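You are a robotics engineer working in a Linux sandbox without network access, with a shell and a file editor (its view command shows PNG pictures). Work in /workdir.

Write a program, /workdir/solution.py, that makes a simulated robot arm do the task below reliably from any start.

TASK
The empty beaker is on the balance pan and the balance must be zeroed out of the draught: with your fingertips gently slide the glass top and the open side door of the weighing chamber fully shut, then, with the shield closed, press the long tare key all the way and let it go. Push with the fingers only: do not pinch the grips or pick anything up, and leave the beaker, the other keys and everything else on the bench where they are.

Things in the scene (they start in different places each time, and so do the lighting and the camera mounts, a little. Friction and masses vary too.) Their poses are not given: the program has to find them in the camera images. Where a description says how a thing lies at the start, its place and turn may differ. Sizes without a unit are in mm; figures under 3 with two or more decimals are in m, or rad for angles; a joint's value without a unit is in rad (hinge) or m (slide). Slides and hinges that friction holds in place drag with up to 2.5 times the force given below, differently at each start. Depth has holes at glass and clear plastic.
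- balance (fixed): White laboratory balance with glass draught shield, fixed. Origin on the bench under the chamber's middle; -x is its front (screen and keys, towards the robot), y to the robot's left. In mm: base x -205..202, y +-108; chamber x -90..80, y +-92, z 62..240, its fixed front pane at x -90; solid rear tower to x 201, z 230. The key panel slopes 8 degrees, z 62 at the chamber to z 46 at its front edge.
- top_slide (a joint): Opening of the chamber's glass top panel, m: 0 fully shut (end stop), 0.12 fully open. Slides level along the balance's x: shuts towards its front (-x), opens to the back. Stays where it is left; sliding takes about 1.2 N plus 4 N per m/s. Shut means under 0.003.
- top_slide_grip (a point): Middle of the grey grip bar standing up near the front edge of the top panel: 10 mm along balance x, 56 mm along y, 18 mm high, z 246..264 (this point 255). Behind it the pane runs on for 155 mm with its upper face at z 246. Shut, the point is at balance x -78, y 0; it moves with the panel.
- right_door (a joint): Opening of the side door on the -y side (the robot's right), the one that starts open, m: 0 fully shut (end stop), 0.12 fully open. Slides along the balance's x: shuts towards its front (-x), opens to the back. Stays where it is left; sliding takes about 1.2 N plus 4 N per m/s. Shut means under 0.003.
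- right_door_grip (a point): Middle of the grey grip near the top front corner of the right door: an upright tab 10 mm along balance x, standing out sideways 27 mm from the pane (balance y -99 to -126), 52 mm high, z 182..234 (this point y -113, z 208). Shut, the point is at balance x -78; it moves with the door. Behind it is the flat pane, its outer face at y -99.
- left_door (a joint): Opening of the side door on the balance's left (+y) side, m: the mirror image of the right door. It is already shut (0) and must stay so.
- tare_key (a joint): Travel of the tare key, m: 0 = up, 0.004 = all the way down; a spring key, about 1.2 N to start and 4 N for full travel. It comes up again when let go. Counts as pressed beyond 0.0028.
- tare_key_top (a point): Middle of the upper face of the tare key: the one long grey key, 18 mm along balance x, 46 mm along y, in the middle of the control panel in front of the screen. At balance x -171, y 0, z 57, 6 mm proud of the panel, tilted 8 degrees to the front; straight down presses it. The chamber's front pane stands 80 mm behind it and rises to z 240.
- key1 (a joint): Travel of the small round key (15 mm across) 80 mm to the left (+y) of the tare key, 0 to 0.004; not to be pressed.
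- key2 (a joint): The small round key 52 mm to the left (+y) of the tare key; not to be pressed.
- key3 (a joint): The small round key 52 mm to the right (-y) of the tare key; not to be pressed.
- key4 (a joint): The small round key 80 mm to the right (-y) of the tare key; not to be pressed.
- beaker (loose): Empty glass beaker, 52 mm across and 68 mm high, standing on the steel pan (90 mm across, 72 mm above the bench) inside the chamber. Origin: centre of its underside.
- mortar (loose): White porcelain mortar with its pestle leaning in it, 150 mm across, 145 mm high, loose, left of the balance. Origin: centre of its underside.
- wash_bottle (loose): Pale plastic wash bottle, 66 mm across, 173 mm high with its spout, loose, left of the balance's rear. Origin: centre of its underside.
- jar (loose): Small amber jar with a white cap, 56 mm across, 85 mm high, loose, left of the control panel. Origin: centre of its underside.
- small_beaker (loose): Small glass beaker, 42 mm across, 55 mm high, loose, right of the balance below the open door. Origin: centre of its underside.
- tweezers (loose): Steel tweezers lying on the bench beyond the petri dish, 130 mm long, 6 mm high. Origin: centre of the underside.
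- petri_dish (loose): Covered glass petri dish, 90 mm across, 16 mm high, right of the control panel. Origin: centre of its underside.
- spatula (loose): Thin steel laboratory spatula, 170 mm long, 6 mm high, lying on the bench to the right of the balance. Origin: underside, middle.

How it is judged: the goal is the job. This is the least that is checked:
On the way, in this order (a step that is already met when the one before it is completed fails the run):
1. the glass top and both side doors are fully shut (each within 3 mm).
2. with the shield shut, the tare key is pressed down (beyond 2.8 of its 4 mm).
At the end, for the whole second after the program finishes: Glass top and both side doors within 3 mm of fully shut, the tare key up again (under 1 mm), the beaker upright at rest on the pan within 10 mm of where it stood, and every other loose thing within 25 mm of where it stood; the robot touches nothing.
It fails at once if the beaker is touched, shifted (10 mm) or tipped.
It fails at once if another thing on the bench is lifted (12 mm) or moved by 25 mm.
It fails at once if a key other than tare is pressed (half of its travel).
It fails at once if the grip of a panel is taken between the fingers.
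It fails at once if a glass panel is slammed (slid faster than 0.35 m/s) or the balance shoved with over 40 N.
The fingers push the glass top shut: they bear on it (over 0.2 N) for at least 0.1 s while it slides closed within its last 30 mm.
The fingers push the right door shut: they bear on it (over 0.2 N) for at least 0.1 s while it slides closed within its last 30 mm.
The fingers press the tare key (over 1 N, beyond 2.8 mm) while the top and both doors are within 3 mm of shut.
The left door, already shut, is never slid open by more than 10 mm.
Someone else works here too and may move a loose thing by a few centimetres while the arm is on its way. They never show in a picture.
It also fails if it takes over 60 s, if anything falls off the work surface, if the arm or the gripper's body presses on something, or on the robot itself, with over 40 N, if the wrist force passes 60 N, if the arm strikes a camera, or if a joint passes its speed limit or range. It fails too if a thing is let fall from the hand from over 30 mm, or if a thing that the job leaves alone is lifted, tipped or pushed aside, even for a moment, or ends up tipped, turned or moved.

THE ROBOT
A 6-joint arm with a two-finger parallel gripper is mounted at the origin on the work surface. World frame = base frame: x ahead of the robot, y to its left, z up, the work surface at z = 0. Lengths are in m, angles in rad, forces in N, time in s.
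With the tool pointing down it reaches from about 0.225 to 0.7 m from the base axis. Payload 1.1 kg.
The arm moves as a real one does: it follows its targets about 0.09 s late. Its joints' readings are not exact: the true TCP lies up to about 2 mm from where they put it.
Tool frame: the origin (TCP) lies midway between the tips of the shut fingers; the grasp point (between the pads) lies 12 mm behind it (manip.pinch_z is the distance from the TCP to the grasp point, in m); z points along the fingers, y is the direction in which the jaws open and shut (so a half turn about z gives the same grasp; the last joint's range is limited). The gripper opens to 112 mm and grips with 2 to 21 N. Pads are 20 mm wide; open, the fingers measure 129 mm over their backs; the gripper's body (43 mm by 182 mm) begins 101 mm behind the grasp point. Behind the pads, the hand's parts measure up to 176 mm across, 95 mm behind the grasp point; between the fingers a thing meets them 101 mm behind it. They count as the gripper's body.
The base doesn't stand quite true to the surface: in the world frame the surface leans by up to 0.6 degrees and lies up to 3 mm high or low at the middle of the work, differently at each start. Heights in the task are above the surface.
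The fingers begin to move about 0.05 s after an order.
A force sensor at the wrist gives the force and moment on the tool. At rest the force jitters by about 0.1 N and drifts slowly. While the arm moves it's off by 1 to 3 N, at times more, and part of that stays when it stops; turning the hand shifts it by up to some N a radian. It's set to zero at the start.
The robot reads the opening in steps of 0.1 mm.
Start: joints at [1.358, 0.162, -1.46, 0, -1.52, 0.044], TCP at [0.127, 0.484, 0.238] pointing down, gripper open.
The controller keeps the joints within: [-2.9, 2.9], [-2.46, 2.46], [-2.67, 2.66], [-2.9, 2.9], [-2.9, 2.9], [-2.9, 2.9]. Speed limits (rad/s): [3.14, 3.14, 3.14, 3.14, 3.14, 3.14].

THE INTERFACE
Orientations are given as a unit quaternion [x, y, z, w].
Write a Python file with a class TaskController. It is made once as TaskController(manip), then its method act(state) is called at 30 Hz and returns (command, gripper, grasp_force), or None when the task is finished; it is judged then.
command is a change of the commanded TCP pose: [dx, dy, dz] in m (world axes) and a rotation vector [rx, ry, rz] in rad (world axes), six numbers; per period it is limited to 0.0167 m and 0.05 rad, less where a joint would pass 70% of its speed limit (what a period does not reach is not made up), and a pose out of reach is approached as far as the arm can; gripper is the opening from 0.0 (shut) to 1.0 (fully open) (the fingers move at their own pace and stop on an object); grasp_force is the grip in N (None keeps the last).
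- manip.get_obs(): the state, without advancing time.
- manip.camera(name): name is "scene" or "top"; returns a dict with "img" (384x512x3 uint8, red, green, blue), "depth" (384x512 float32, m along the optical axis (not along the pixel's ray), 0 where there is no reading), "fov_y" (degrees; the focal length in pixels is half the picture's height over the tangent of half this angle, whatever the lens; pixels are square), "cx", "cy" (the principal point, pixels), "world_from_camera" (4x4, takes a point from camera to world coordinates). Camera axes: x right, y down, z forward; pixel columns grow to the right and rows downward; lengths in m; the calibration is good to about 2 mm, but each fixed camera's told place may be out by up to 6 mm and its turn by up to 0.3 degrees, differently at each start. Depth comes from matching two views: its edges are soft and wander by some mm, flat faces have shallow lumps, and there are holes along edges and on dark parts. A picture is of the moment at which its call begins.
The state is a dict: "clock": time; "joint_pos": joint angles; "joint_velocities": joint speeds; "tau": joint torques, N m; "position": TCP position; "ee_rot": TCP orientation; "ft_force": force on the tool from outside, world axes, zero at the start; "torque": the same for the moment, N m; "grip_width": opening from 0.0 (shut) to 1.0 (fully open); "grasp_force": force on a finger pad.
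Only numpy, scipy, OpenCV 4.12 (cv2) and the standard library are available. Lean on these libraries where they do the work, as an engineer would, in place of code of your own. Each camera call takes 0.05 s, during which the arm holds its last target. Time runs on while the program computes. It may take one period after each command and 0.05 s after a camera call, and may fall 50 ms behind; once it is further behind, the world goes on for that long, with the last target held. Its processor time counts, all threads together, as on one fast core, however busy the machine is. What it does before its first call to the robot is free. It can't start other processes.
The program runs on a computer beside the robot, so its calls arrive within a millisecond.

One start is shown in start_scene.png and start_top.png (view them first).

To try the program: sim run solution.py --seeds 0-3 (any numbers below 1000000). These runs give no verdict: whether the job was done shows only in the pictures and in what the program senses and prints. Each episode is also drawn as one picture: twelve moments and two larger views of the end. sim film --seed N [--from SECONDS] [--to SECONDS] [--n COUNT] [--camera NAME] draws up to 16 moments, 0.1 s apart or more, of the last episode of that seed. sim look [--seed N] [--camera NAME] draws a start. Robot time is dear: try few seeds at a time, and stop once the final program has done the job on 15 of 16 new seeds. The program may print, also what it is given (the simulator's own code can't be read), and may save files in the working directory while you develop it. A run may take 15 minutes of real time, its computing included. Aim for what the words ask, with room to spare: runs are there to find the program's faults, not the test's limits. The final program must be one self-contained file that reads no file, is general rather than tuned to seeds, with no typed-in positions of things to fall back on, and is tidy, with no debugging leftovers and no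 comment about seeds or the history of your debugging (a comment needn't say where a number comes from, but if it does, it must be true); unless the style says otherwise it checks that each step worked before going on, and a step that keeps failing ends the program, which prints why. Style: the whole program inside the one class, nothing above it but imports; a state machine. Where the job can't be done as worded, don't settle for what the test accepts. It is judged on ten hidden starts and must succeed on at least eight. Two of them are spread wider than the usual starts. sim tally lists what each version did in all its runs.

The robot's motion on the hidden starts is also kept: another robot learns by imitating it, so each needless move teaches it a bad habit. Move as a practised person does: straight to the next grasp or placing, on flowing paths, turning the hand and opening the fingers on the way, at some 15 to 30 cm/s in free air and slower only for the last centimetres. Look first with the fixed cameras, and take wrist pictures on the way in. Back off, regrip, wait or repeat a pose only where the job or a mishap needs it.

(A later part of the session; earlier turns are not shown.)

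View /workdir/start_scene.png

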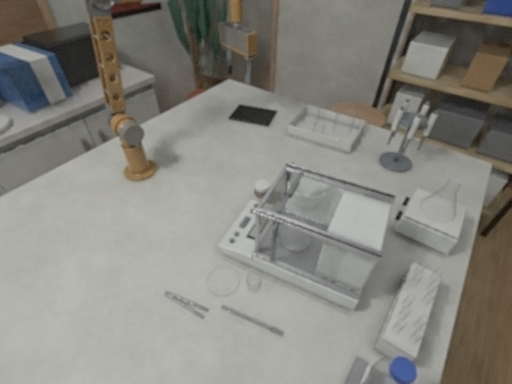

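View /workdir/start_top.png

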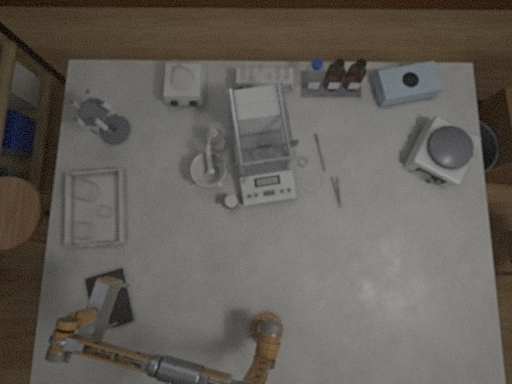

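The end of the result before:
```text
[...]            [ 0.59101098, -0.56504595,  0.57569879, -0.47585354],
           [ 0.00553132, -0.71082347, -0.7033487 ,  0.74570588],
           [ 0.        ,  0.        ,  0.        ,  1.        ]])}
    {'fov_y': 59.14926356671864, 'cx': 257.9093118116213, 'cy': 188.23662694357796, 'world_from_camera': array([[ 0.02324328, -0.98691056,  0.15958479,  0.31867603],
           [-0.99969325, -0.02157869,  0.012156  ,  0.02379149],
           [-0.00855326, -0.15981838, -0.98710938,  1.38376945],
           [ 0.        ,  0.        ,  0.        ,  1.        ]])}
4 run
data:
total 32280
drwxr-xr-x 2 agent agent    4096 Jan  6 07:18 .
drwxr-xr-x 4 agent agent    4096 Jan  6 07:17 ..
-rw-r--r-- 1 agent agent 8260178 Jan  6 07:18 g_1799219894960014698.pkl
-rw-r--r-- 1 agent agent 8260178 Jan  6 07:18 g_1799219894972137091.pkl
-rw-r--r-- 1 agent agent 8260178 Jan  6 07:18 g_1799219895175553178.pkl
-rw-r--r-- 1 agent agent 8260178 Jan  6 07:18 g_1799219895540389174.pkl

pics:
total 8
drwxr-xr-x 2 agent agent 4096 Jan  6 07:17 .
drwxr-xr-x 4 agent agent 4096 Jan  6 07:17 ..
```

```bash
cd /workdir; cat > v.py <<'E'
import numpy as np, pickle, glob, cv2
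fs=sorted(glob.glob('data/g_*.pkl'))
def cloud(c):
    d=c['depth']; f=192/np.tan(np.radians(c['fov_y'])/2)
    v,u=np.mgrid[:384,:512]
    P=np.stack([(u-c['cx'])/f*d,(v-c['cy'])/f*d,d],-1)
    T=c['world_from_camera']; return P@T[:3,:3].T+T[:3,3], d>0
if __name__=='__main__':
  for n,box in (('scene',(190,130,430,340)),('top',(170,50,350,230))):
    rows=[]
    for f in fs:
        d=pickle.load(open(f,'rb')); c=d[n][0]
        P,ok=cloud(c)
        z=cv2.applyColorMap(np.clip(P[...,2]/0.28*255,0,255).astype(np.uint8),cv2.COLORMAP_TURBO); z[~ok]=0
        a=c['img'][...,::-1]
        x0,y0,x1,y1=box
        s=3 if n=='scene' else 4
        rows.append(np.hstack([cv2.resize(a[y0:y1,x0:x1],None,fx=s,fy=s,interpolation=cv2.INTER_CUBIC),cv2.resize(z[y0:y1,x0:x1],None,fx=s,fy=s,interpolation=cv2.INTER_NEAREST)]))
    cv2.imwrite(f'pics/{n}_a.png',np.vstack(rows[:2]));cv2.imwrite(f'pics/{n}_b.png',np.vstack(rows[2:4]))
E
python3 v.py
```

View /workdir/pics/scene_a.png

View /workdir/pics/top_a.png

View /workdir/pics/scene_b.png

View /workdir/pics/top_b.png

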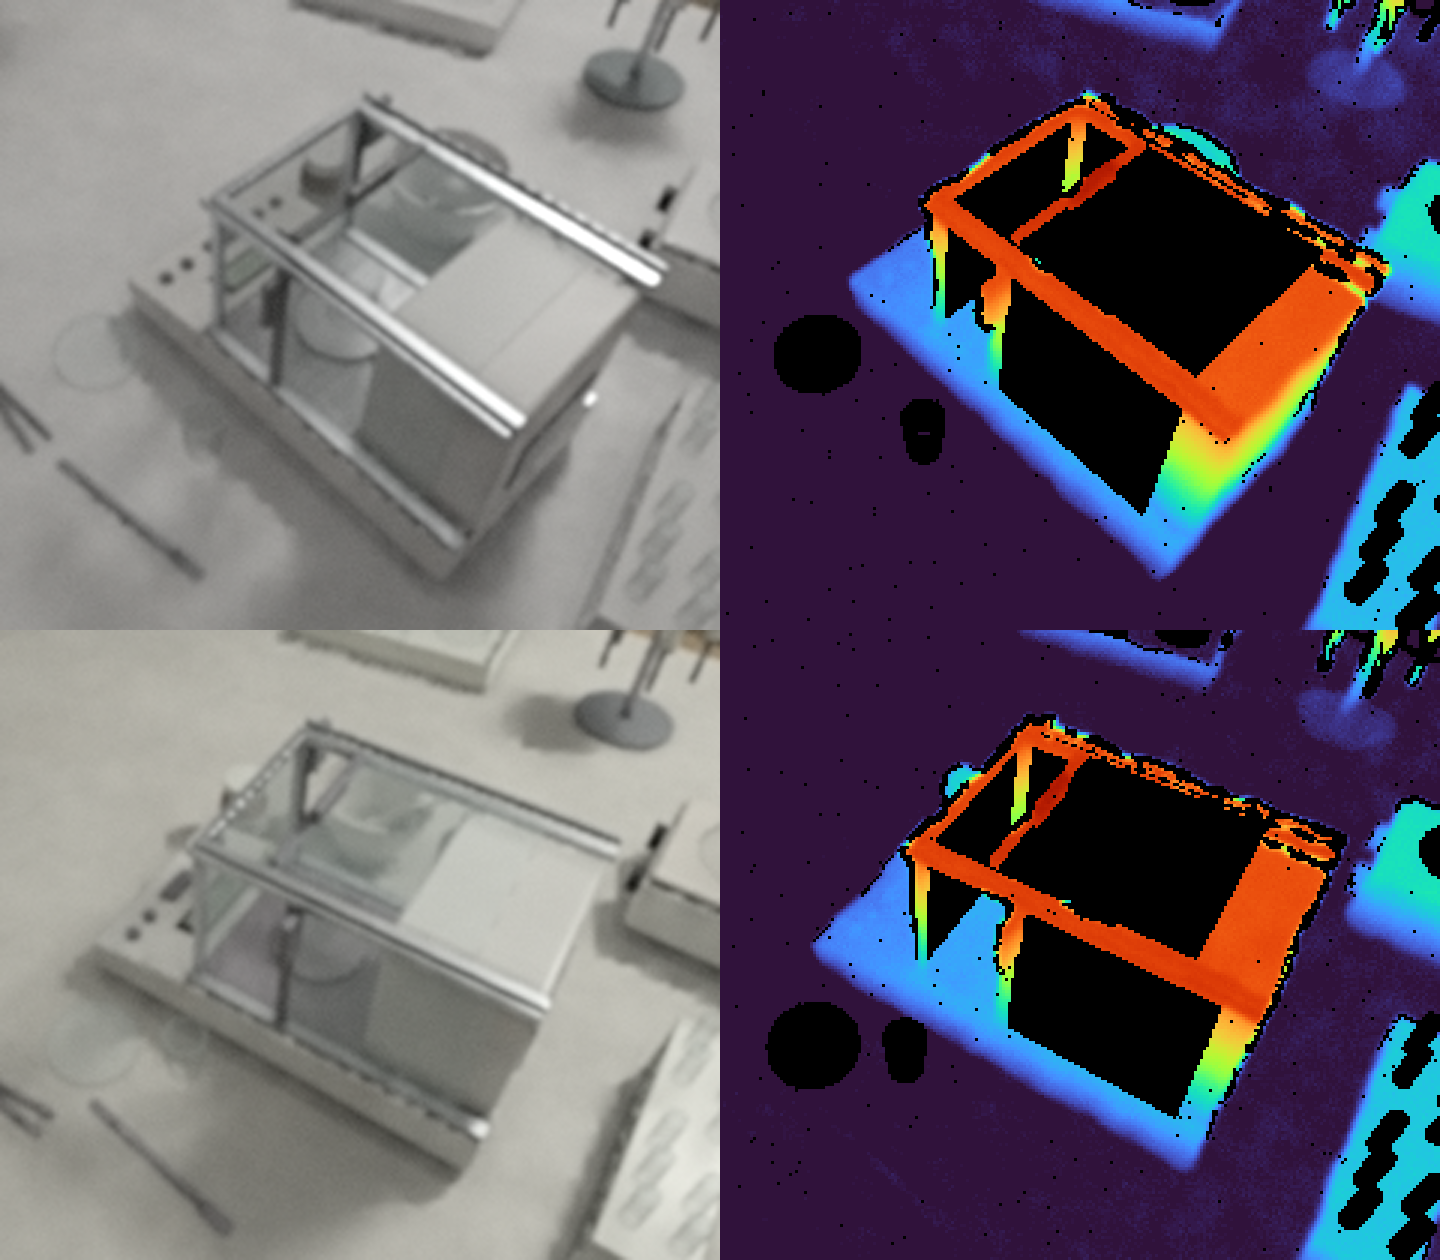

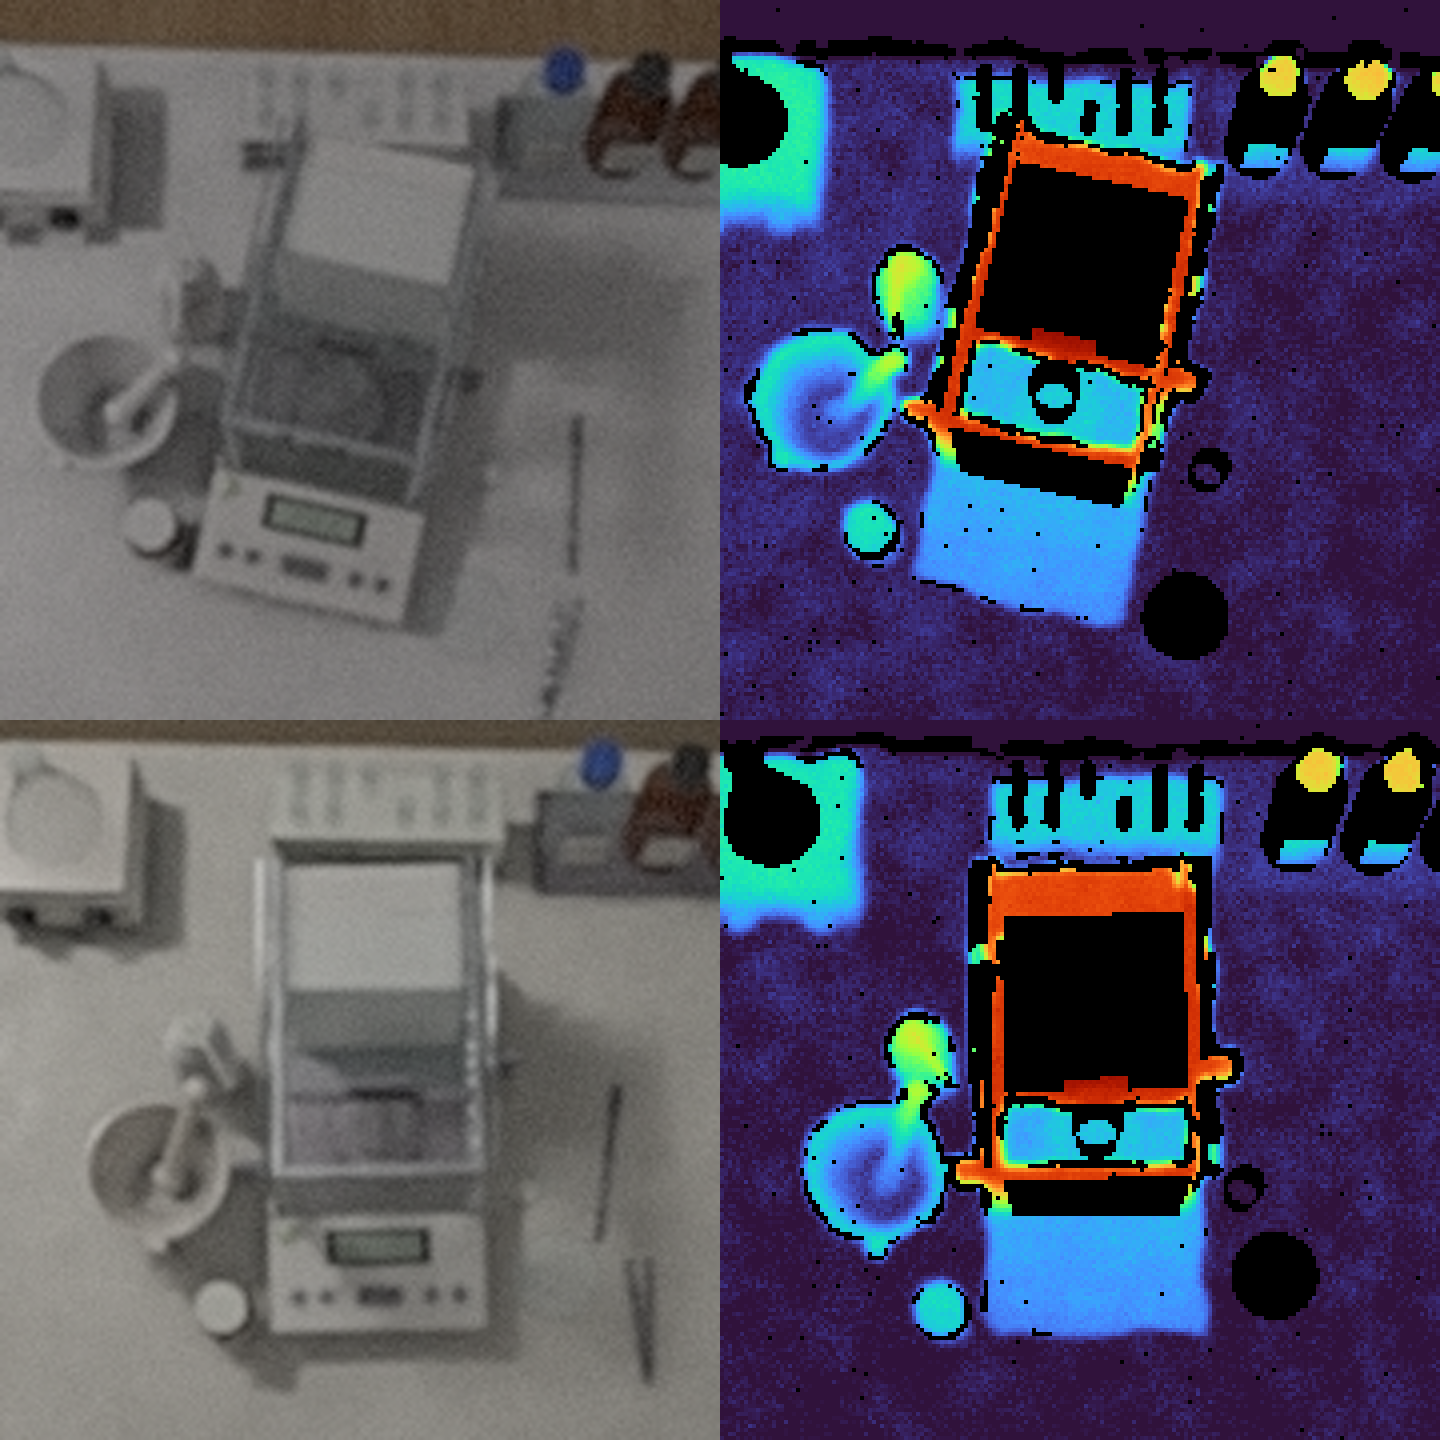

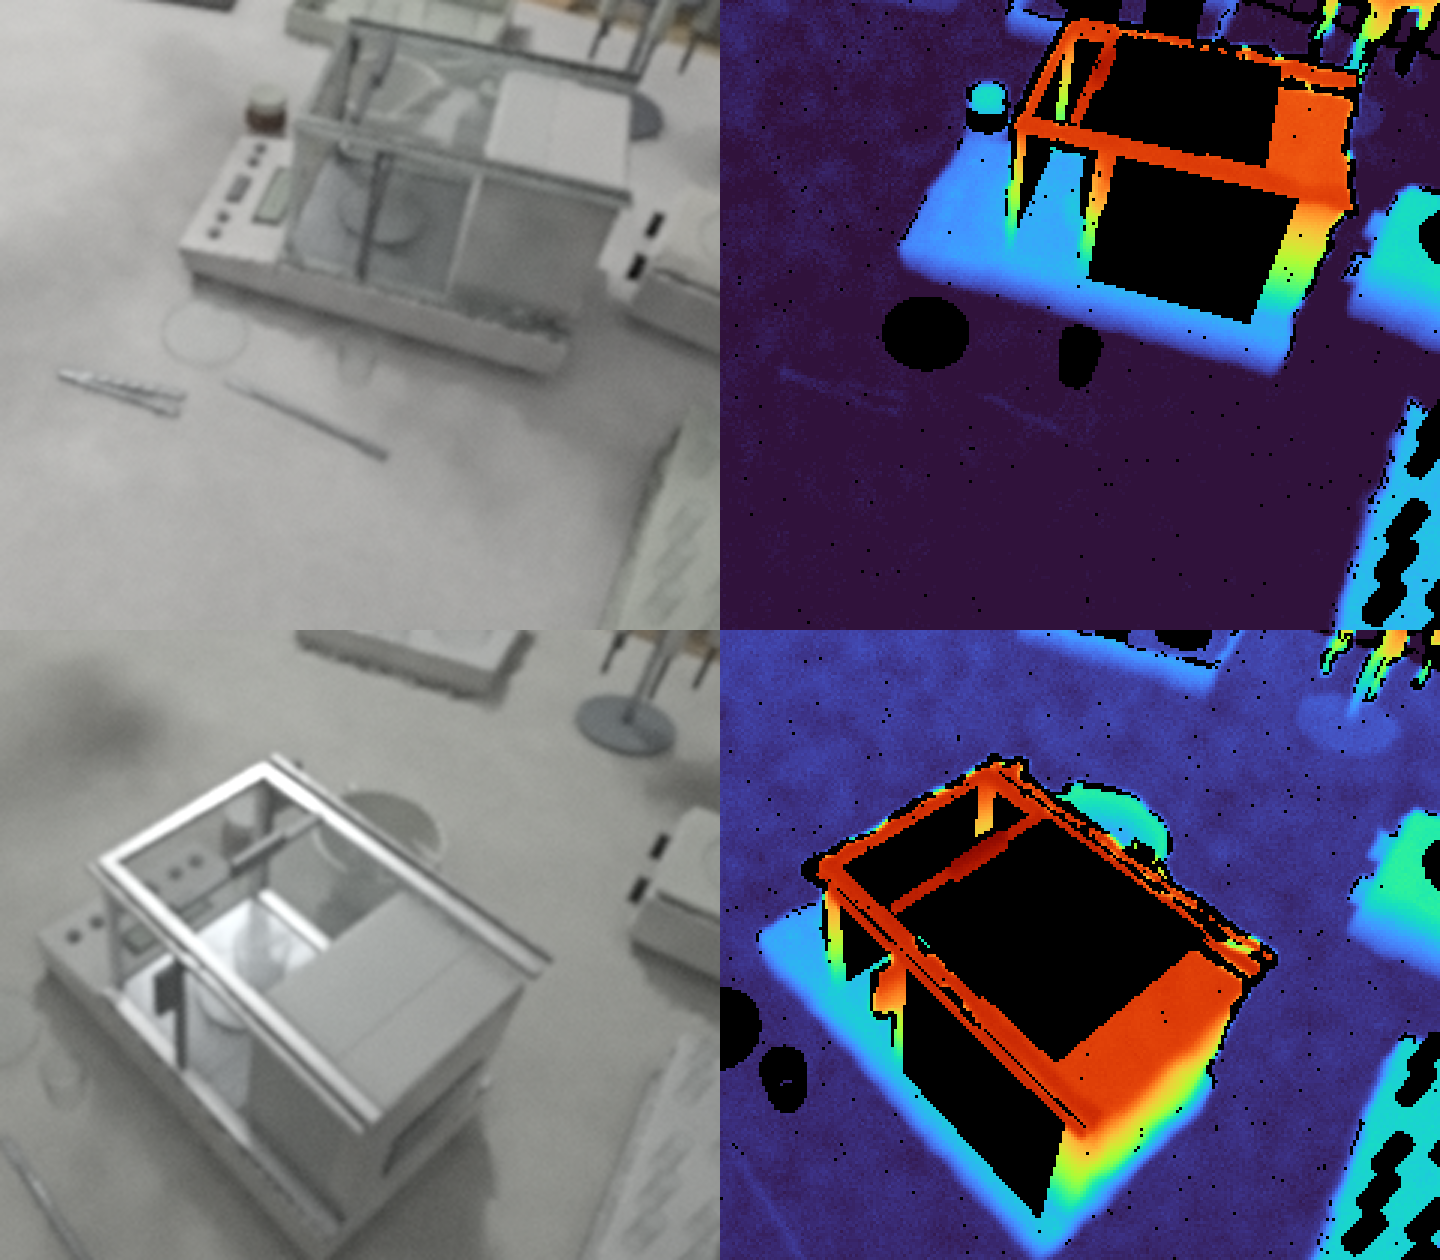

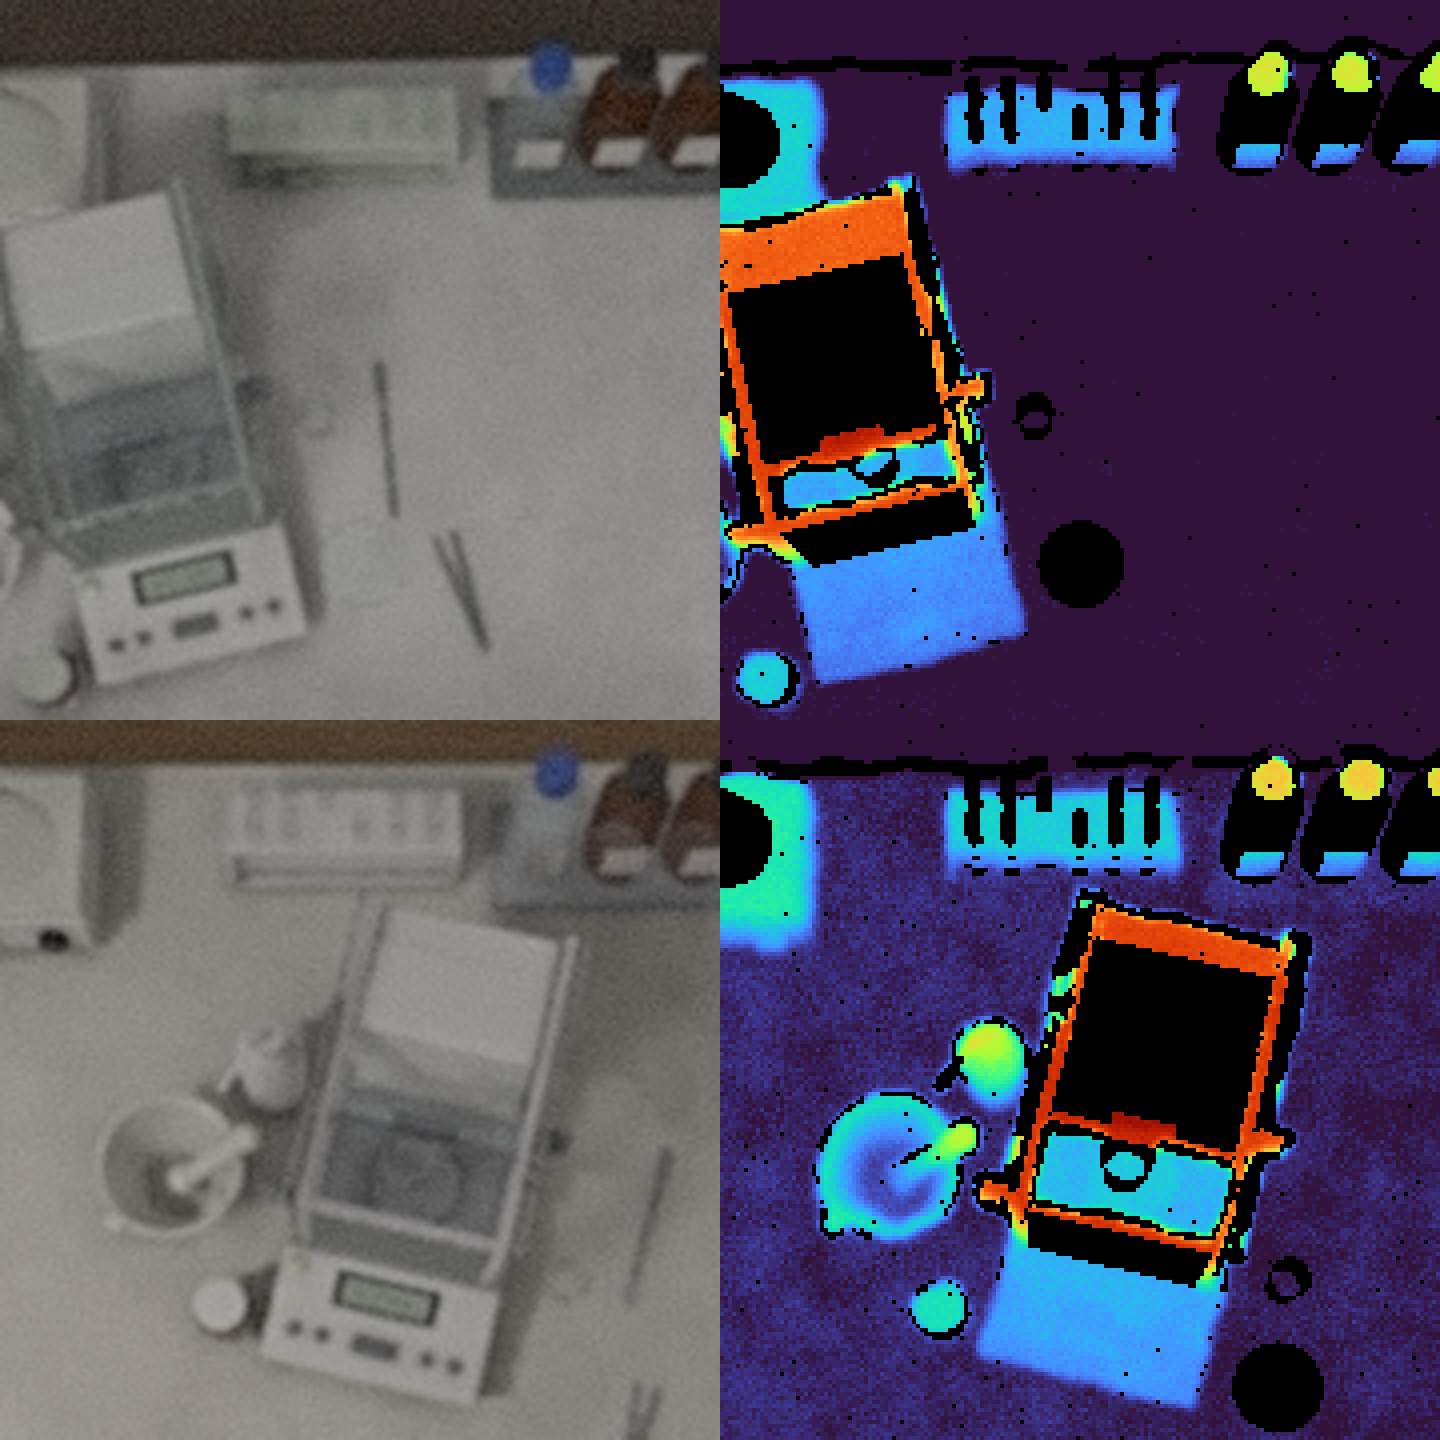

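```bash
cd /workdir; cat > g.py <<'E'
from v import *
from scipy import ndimage
def plane(P,ok):
    Q=P[ok]; Q=Q[(abs(Q[:,2])<0.03)&(Q[:,0]>0.15)&(Q[:,0]<0.8)&(abs(Q[:,1])<0.45)]
    A=np.c_[Q[:,:2]-[.5,0],np.ones(len(Q))]; k=np.ones(len(Q),bool)
    for t in (.012,.006,.004,.003):
        c=np.linalg.lstsq(A[k],Q[k,2],rcond=None)[0]; k=abs(A@c-Q[:,2])<t
    return c,np.std((A@c-Q[:,2])[k])
def level(P,c):
    n=np.array([-c[0],-c[1],1]);n/=np.linalg.norm(n)
    x=np.array([1,0,c[0]]);x/=np.linalg.norm(x);y=np.cross(n,x)
    return (P-[.5,0,c[2]])@np.c_[x,y,n]+[.5,0,0]
if __name__=='__main__':
  for f in fs:
    d=pickle.load(open(f,'rb'))
    for n in ('scene','top'):
        P,ok=cloud(d[n][0]); c,s=plane(P,ok); L=level(P,c)
        m=ok&(L[...,2]>.222)&(L[...,2]<.27)&(L[...,0]>.3)&(L[...,0]<.95)&(abs(L[...,1])<.35)
        r=cv2.minAreaRect((L[m][:,:2]*1000).astype(np.float32))
        dd=d[n][0]['depth']-d[n][1]['depth']; o=ok&(d[n][1]['depth']>0)
        print(n,np.degrees(c[:2]).round(2),round(c[2]*1000,1),round(s*1000,2),np.round(r[0],1),np.round(r[1],1),round(r[2],1),'frame diff',np.median(abs(dd[o])))
E
python3 g.py
```

```text
scene [0.14 0.7 ] -5.0 1.42 [752.7  22.2] [249.9 305.4] 78.4 frame diff 0.0024033189
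top [0.34 0.43] 4.6 1.65 [761.8  12.1] [220.9 293.5] 75.6 frame diff 0.003674984
scene [0.67 0.09] -3.4 1.43 [737.4  27.5] [292.6 248.7] 2.9 frame diff 0.0024424195
top [ 0.5  -0.07] 1.5 1.66 [731.5  20.2] [216.3 296.9] 86.0 frame diff 0.0035431385
scene [-0.4  0.1] 0.5 1.42 [712.4 224.8] [291.3 251.9] 13.4 frame diff 0.0023871064
top [-0.54  0.29] -5.7 1.65 [704. 234.] [290.3 226.8] 12.2 frame diff 0.0035520792
scene [-0.24  0.52] 11.7 1.43 [694.6 -65.2] [242.1 303.1] 74.5 frame diff 0.002446264
top [0.02 0.39] 6.3 1.64 [693.7 -65.9] [217.2 298.3] 68.8 frame diff 0.003529787
```

```bash
cd /workdir; cat > probe.py <<'E'
import numpy as np, pickle, time
from scipy.spatial.transform import Rotation as R
def ori(yaw,tilt,roll=0):
    return R.from_euler('z',yaw,degrees=True)*R.from_euler('y',-tilt,degrees=True)*R.from_euler('x',roll,degrees=True)*R.from_quat([1,0,0,0])
class TaskController:
    def __init__(s, manip):
        s.m=manip; s.g=None; s.log=[]; s.pics=[]
    def run(s):
        st=s.st; p=st['position'].copy(); r=R.from_quat(st['ee_rot'])
        W=[((.42,.25,.36),ori(20,10),2.0,0),((.6,0,.34),ori(0,25),1.6,1),((.58,-.3,.36),ori(-35,0),1.8,1),((.58,-.3,.36),ori(-35,45,0),1.4,1),((.58,-.3,.36),ori(45,0,0),2.2,1),
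           ((.6,-.25,.30),ori(-10,30,20),1.8,1),((.75,-.3,.30),ori(-10,35,0),2,0),((.75,-.3,.30),ori(-10,0,0),2,0)]
        for q,rr,T,pic in W:
            q=np.array(q); n=int(T*30); p0=p.copy(); r0=r; dv=(rr*r0.inv()).as_rotvec()
            for i in range(1,n+1):
                t=i/n; a=t*t*(3-2*t)
                pn=p0+a*(q-p0); rn=R.from_rotvec(a*dv)*r0
                c=np.r_[pn-p,(rn*r.inv()).as_rotvec()]; p,r=pn,rn
                s.log.append((s.st,p,r.as_quat()))
                yield c
            for i in range(10):
                s.log.append((s.st,p,r.as_quat())); yield np.zeros(6)
            print(q,(s.st['position']-q).round(4),np.degrees((R.from_quat(s.st['ee_rot'])*r.inv()).as_rotvec()).round(2),s.st['joint_pos'].round(2),s.st['ft_force'].round(2))
            if pic: s.pics.append({'st':s.st,'scene':[s.m.camera('scene') for _ in range(4)],'top':[s.m.camera('top') for _ in range(2)]})
        pickle.dump((s.log,s.pics),open('/workdir/data/probe.pkl','wb'))
    def act(s, st):
        s.st=st
        if s.g is None: s.g=s.run()
        c=next(s.g,None)
        return None if c is None else (c,0.0,5.0)
E
sim run probe.py --seeds 1; ls pics
```

```text
seed 1: ran (20.27 s)
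  peaks (forces smoothed over 0.04 s; joint_speed as a share of its limit): {'wrist_N': 1.15, 'joint_speed': 0.68}
  printed:
    [0.42 0.25 0.36] [0.0019 0.0016 0.0044] [ 0.05 -0.49 -0.17] [ 0.61  0.02 -1.34 -0.05 -1.61  0.26] [-1.04 -0.   -0.09]
    [0.6  0.   0.34] [0.0024 0.0012 0.0047] [-0.07 -0.57 -0.22] [ 0.05  0.08 -1.38 -0.03 -1.24  0.06] [-1.4   0.36 -0.4 ]
    [ 0.58 -0.3   0.36] [ 0.0018 -0.0002  0.0046] [-0.43 -0.42 -0.38] [-0.44  0.75 -0.34 -0.   -2.04  0.17] [-1.54  0.39  0.26]
    [ 0.58 -0.3   0.36] [0.0034 0.0029 0.0047] [-0.27 -0.49 -0.12] [-0.35 -0.02 -1.6  -0.26 -0.8   0.37] [-1.33  0.8  -0.63]
    [ 0.58 -0.3   0.36] [0.0018 0.0007 0.005 ] [ 0.29 -0.54 -0.11] [-0.45  0.76 -0.32  0.01 -2.05 -1.22] [-0.35 -0.13 -0.2 ]
    [ 0.6  -0.25  0.3 ] [0.0025 0.0014 0.0045] [-0.03 -0.44 -0.42] [-0.62  0.28 -1.26  0.56 -1.3  -0.6 ] [-1.12  0.31 -0.63]
    [ 0.75 -0.3   0.3 ] [0.002  0.0004 0.0047] [-0.13 -0.56 -0.29] [-0.4   0.53 -0.96  0.15 -1.05 -0.26] [-1.37  0.7  -0.39]
    [ 0.75 -0.3   0.3 ] [-0.0514  0.0238 -0.0278] [-1.59 -4.62 -0.15] [-0.35  1.08  0.    0.   -1.98 -0.17] [-0.82 -0.06  0.09]
seed 1 drawn, picture: /workdir/pics/film_5_1.png
1 run
film_5_1.png
scene_a.png
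scene_b.png
top_a.png
top_b.png
```

View /workdir/pics/film_5_1.png

```bash
cd /workdir; cat > p2.py <<'E'
from g import *
from scipy.spatial.transform import Rotation as R
log,pics=pickle.load(open('data/probe.pkl','rb'))
for i in list(range(0,12))+list(range(12,85,4)):
    st,p,q=log[i]; print(round(st['clock'],3),((st['position']-p)*1000).round(1),st['ft_force'].round(2))
def proj(c,X):
    T=c['world_from_camera']; f=192/np.tan(np.radians(c['fov_y'])/2); Q=(X-T[:3,3])@T[:3,:3]
    return Q[...,:2]/Q[...,2:]*f+[c['cx'],c['cy']]
for n,h,s in(('scene',80,2.4),('top',48,4)):
  rows=[]
  for k in pics:
    c=k[n][0]; r=R.from_quat(k['st']['ee_rot']); u=proj(c,k['st']['position']+r.apply([0,0,-.07])).astype(int)
    a=np.mean([x['img'] for x in k[n]],0).astype(np.uint8)[...,::-1]
    P,ok=cloud(c); z=cv2.applyColorMap(np.clip((P[...,2]-.25)/0.3*255,0,255).astype(np.uint8),cv2.COLORMAP_TURBO); z[~ok]=0
    cr=lambda a:cv2.resize(cv2.getRectSubPix(np.ascontiguousarray(a),(2*h,2*h),(float(u[0]),float(u[1]))),None,fx=s,fy=s,interpolation=cv2.INTER_CUBIC)
    rows.append(np.vstack([cr(a),cr(z)]))
  cv2.imwrite(f'pics/h_{n}.png',np.hstack(rows))
E
python3 p2.py
```

View /workdir/pics/h_scene.png

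View /workdir/pics/h_top.png

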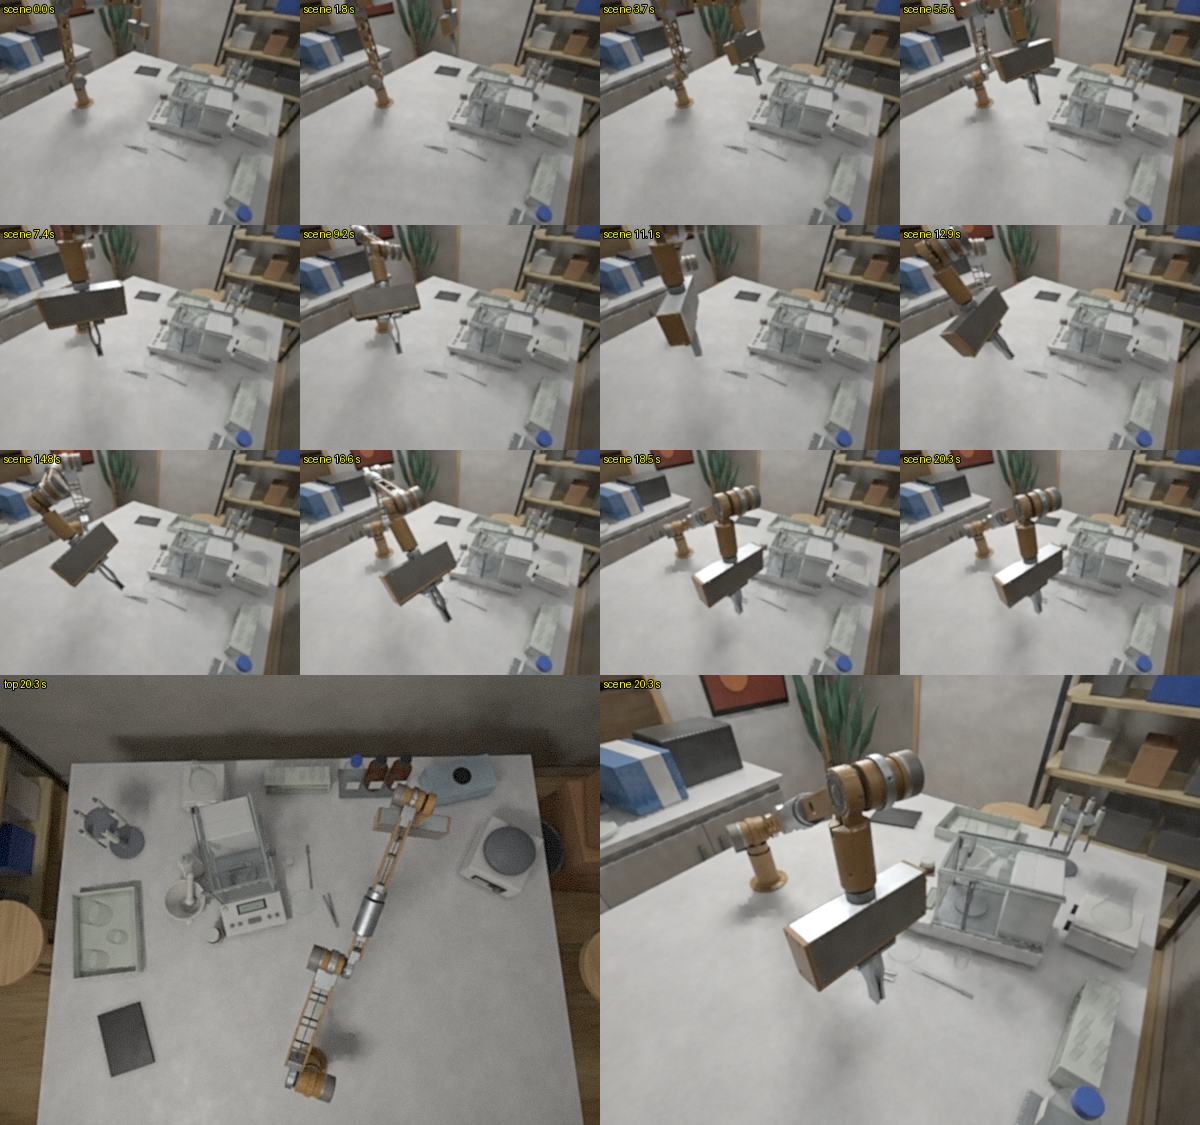

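```text
0.0 [-0.2  0.2 -0.1] [0. 0. 0.]
0.033 [-1.   0.8 -0.2] [ 0.09 -0.06  0.85]
0.067 [-2.2  1.7 -1. ] [-0.03  0.08 -0.29]
0.1 [-3.7  3.  -1.6] [-0.08  0.19  0.03]
0.133 [-5.1  4.7 -2.1] [-0.94  0.44 -0.26]
0.167 [-6.3  6.7 -2.4] [-0.4   1.49  0.59]
0.2 [-7.4  8.4 -2.3] [-0.21  0.43  0.21]
0.233 [-8.5  9.5 -2.3] [ 0.37  0.19 -0.29]
0.267 [-9.6 10.6 -2.3] [ 0.06  0.84 -0.33]
0.3 [-10.7  11.6  -2.4] [-0.45  0.59  0.26]
0.333 [-11.7  12.5  -2.5] [-0.8  -0.1   0.56]
0.367 [-12.6  13.4  -2.7] [-0.75  0.06 -0.02]
0.4 [-13.5  14.2  -2.9] [-0.09  0.23  0.96]
0.533 [-17.   16.2  -3.7] [-1.57  1.64  0.73]
0.667 [-20.2  17.5  -4.8] [-1.03  0.38 -1.1 ]
0.8 [-22.3  19.1  -5.6] [-0.67 -0.44  0.11]
0.933 [-23.5  20.   -6.1] [-1.31  0.34 -0.26]
1.067 [-24.7  19.1  -8.6] [-1.6  -0.12 -0.05]
1.2 [-24.3  18.5  -8.7] [-0.56  0.06 -0.53]
1.333 [-22.9  17.3  -8.1] [ 0.27 -0.01  0.78]
1.467 [-20.3  14.5  -5.5] [-0.05  0.88 -0.75]
1.6 [-16.3  10.5  -3.6] [-1.49  1.41 -1.  ]
1.733 [-12.2   7.1  -1.7] [-0.88  0.49 -0.31]
1.867 [-6.6  3.7  0.8] [-0.91  0.18  1.8 ]
2.0 [-0.1  0.7  3.5] [-0.58 -0.08  0.08]
2.133 [1.9 0.5 4.3] [-1.19  0.15 -0.2 ]
2.267 [1.9 1.1 4.3] [-0.71 -0.02 -0.07]
2.4 [-0.3  5.   4.6] [-0.97  0.03  0.11]
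2.533 [-4.9 14.3  5.9] [-1.15  1.19  0.25]
2.667 [-8.9 20.1  6.3] [-1.09  0.64  1.03]
2.8 [-12.3  24.3   6.6] [-1.31  0.08  1.08]
```

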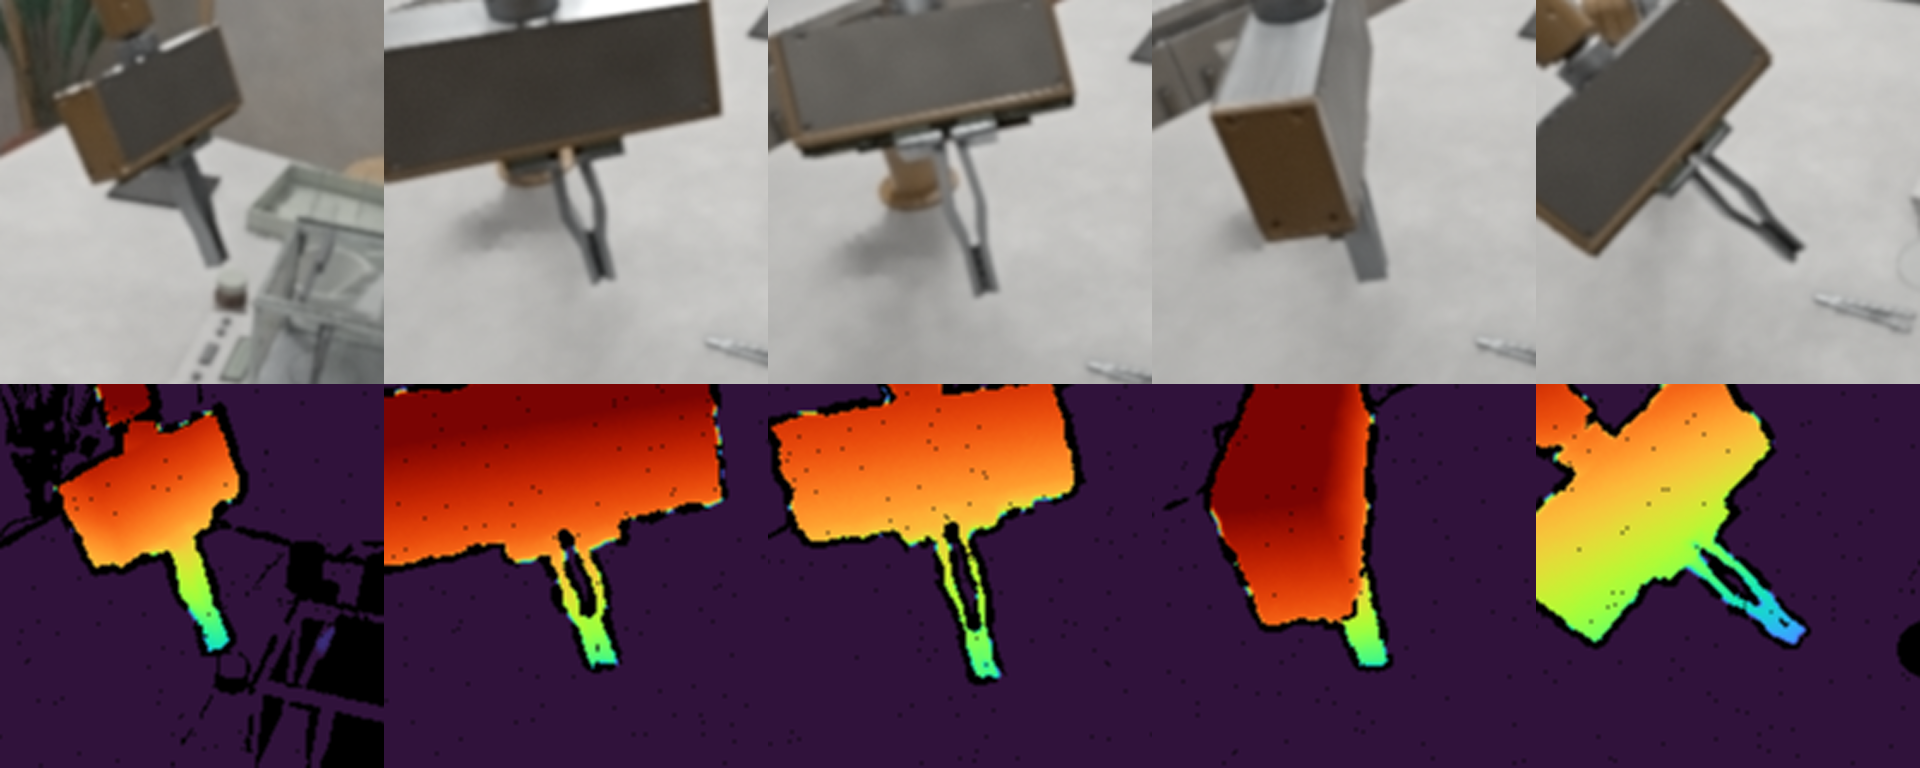

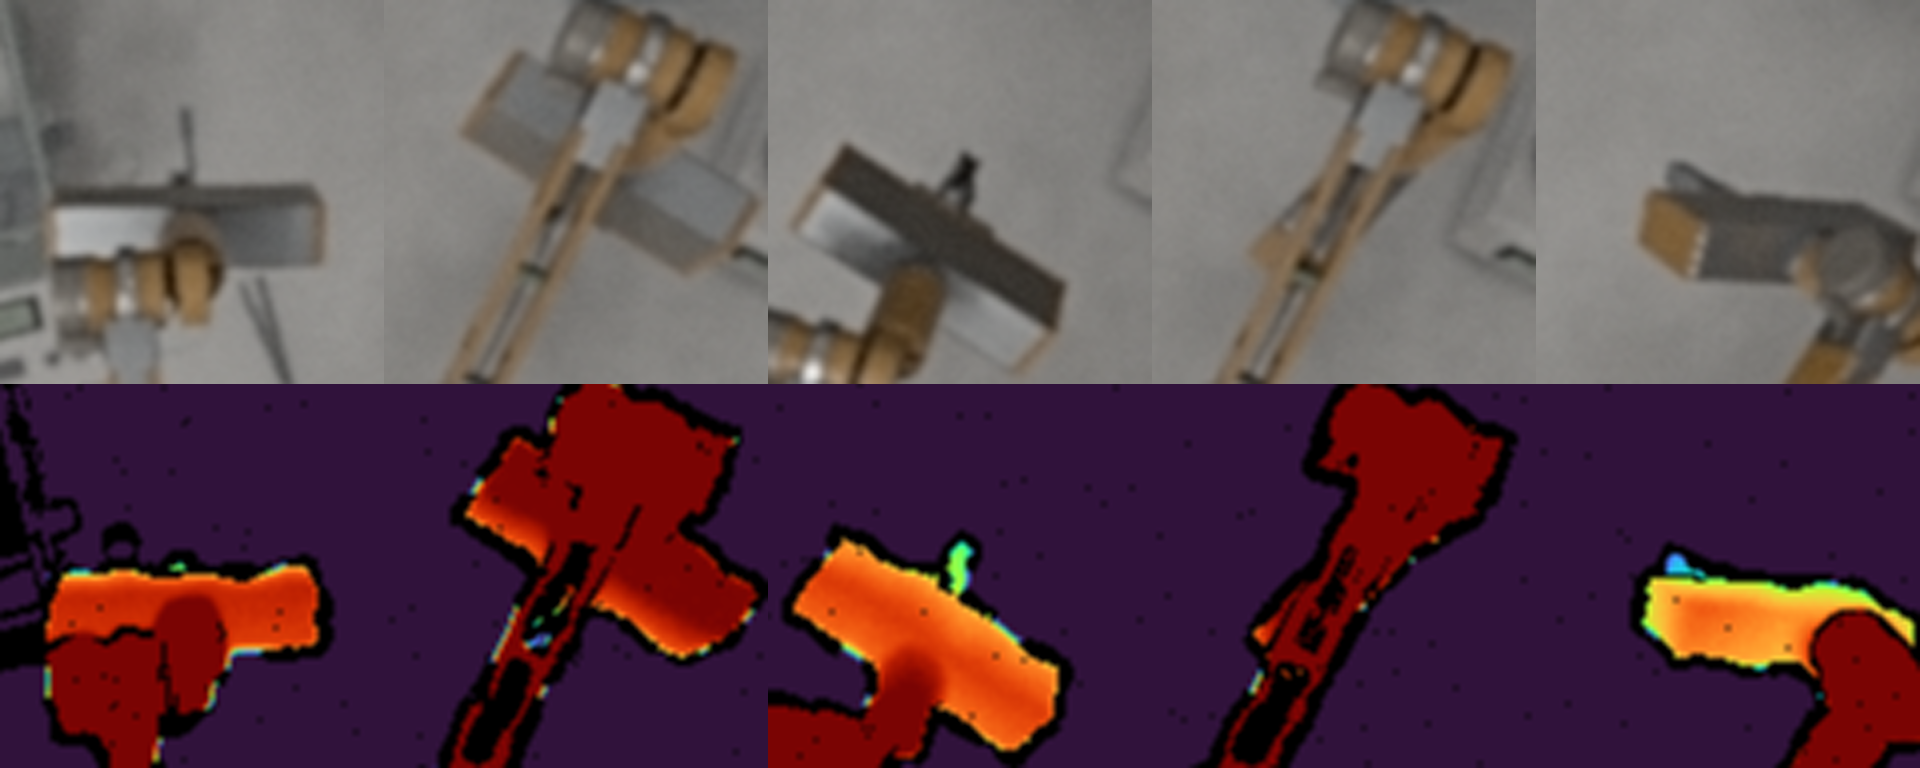

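```bash
cd /workdir; cat > fk.py <<'E'
from g import *
from scipy.spatial.transform import Rotation as R
from scipy.optimize import least_squares
log,pics=pickle.load(open('data/probe.pkl','rb'))
Q=np.array([l[0]['joint_pos'] for l in log])[::3];X=np.array([l[0]['position'] for l in log])[::3];O=R.from_quat([l[0]['ee_rot'] for l in log][::3])
import itertools
def rots(Q,sg):
    r=R.identity(len(Q));out=[]
    for i,a in enumerate('zyyzyz'):
        r=r*R.from_euler(a,sg[i]*Q[:,i]);out.append(r)
    return out
best=[]
for sg in itertools.product([1,-1],repeat=6):
    e=rots(Q,sg)[-1].inv()*O; m=e.mean(); best.append(((e*m.inv()).magnitude().max(),sg,m.as_rotvec()))
best.sort(key=lambda b:b[0]);print(best[:2]);sg=best[0][1]
def fk(p,Q):
    r=rots(Q,sg)
    return [0,0,p[0]]+r[0].apply([p[1],p[2],0])+r[1].apply([p[3],0,p[4]])+r[2].apply([p[5],0,p[6]])+r[3].apply([p[7],p[8],0])+r[4].apply([p[9],0,p[10]])
s=least_squares(lambda p:(fk(p,Q)-X).ravel(),np.zeros(11));print(s.x.round(4),abs(s.fun).max())
rows=[]
for k in pics:
    r=R.from_quat(k['st']['ee_rot']);row=[]
    for n in('scene','top'):
        P,ok=cloud(k[n][0]);L=r.inv().apply(P[ok]-k['st']['position'])*1000
        L=L[(abs(L[:,0])<50)&(abs(L[:,1])<110)&(L[:,2]<20)&(L[:,2]>-230)]
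        for ax,w in((0,50),(1,110)):
            im=np.full((500,4*w,3),255,np.uint8)
            for g in range(-240,240,20):
                cv2.line(im,(0,(g+220)*2+20),(999,(g+220)*2+20),(220,220,220));cv2.line(im,((g+w)*2,0),((g+w)*2,999),(220,220,220) if g else (0,0,255))
            im[np.clip((L[:,2]+230)*2,0,499).astype(int),((L[:,ax]+w)*2).astype(int)]=0;row.append(im)
    rows.append(np.hstack(row))
cv2.imwrite('pics/hand.png',np.vstack([rows[i] for i in(0,2,3)]))
E
python3 fk.py
```

View /workdir/pics/hand.png

```text
[(np.float64(5.521253641243953e-16), (1, 1, -1, 1, -1, 1), array([-2.47381744e-18,  0.00000000e+00,  3.14159265e+00])), (np.float64(0.8251976412589501), (1, -1, 1, -1, -1, -1), array([3.01043624, 0.02399824, 0.49515577]))]
[ 0.1973  0.      0.0145 -0.      0.3835 -0.      0.4384  0.     -0.0365
  0.      0.3152] 3.885780586188048e-16
```

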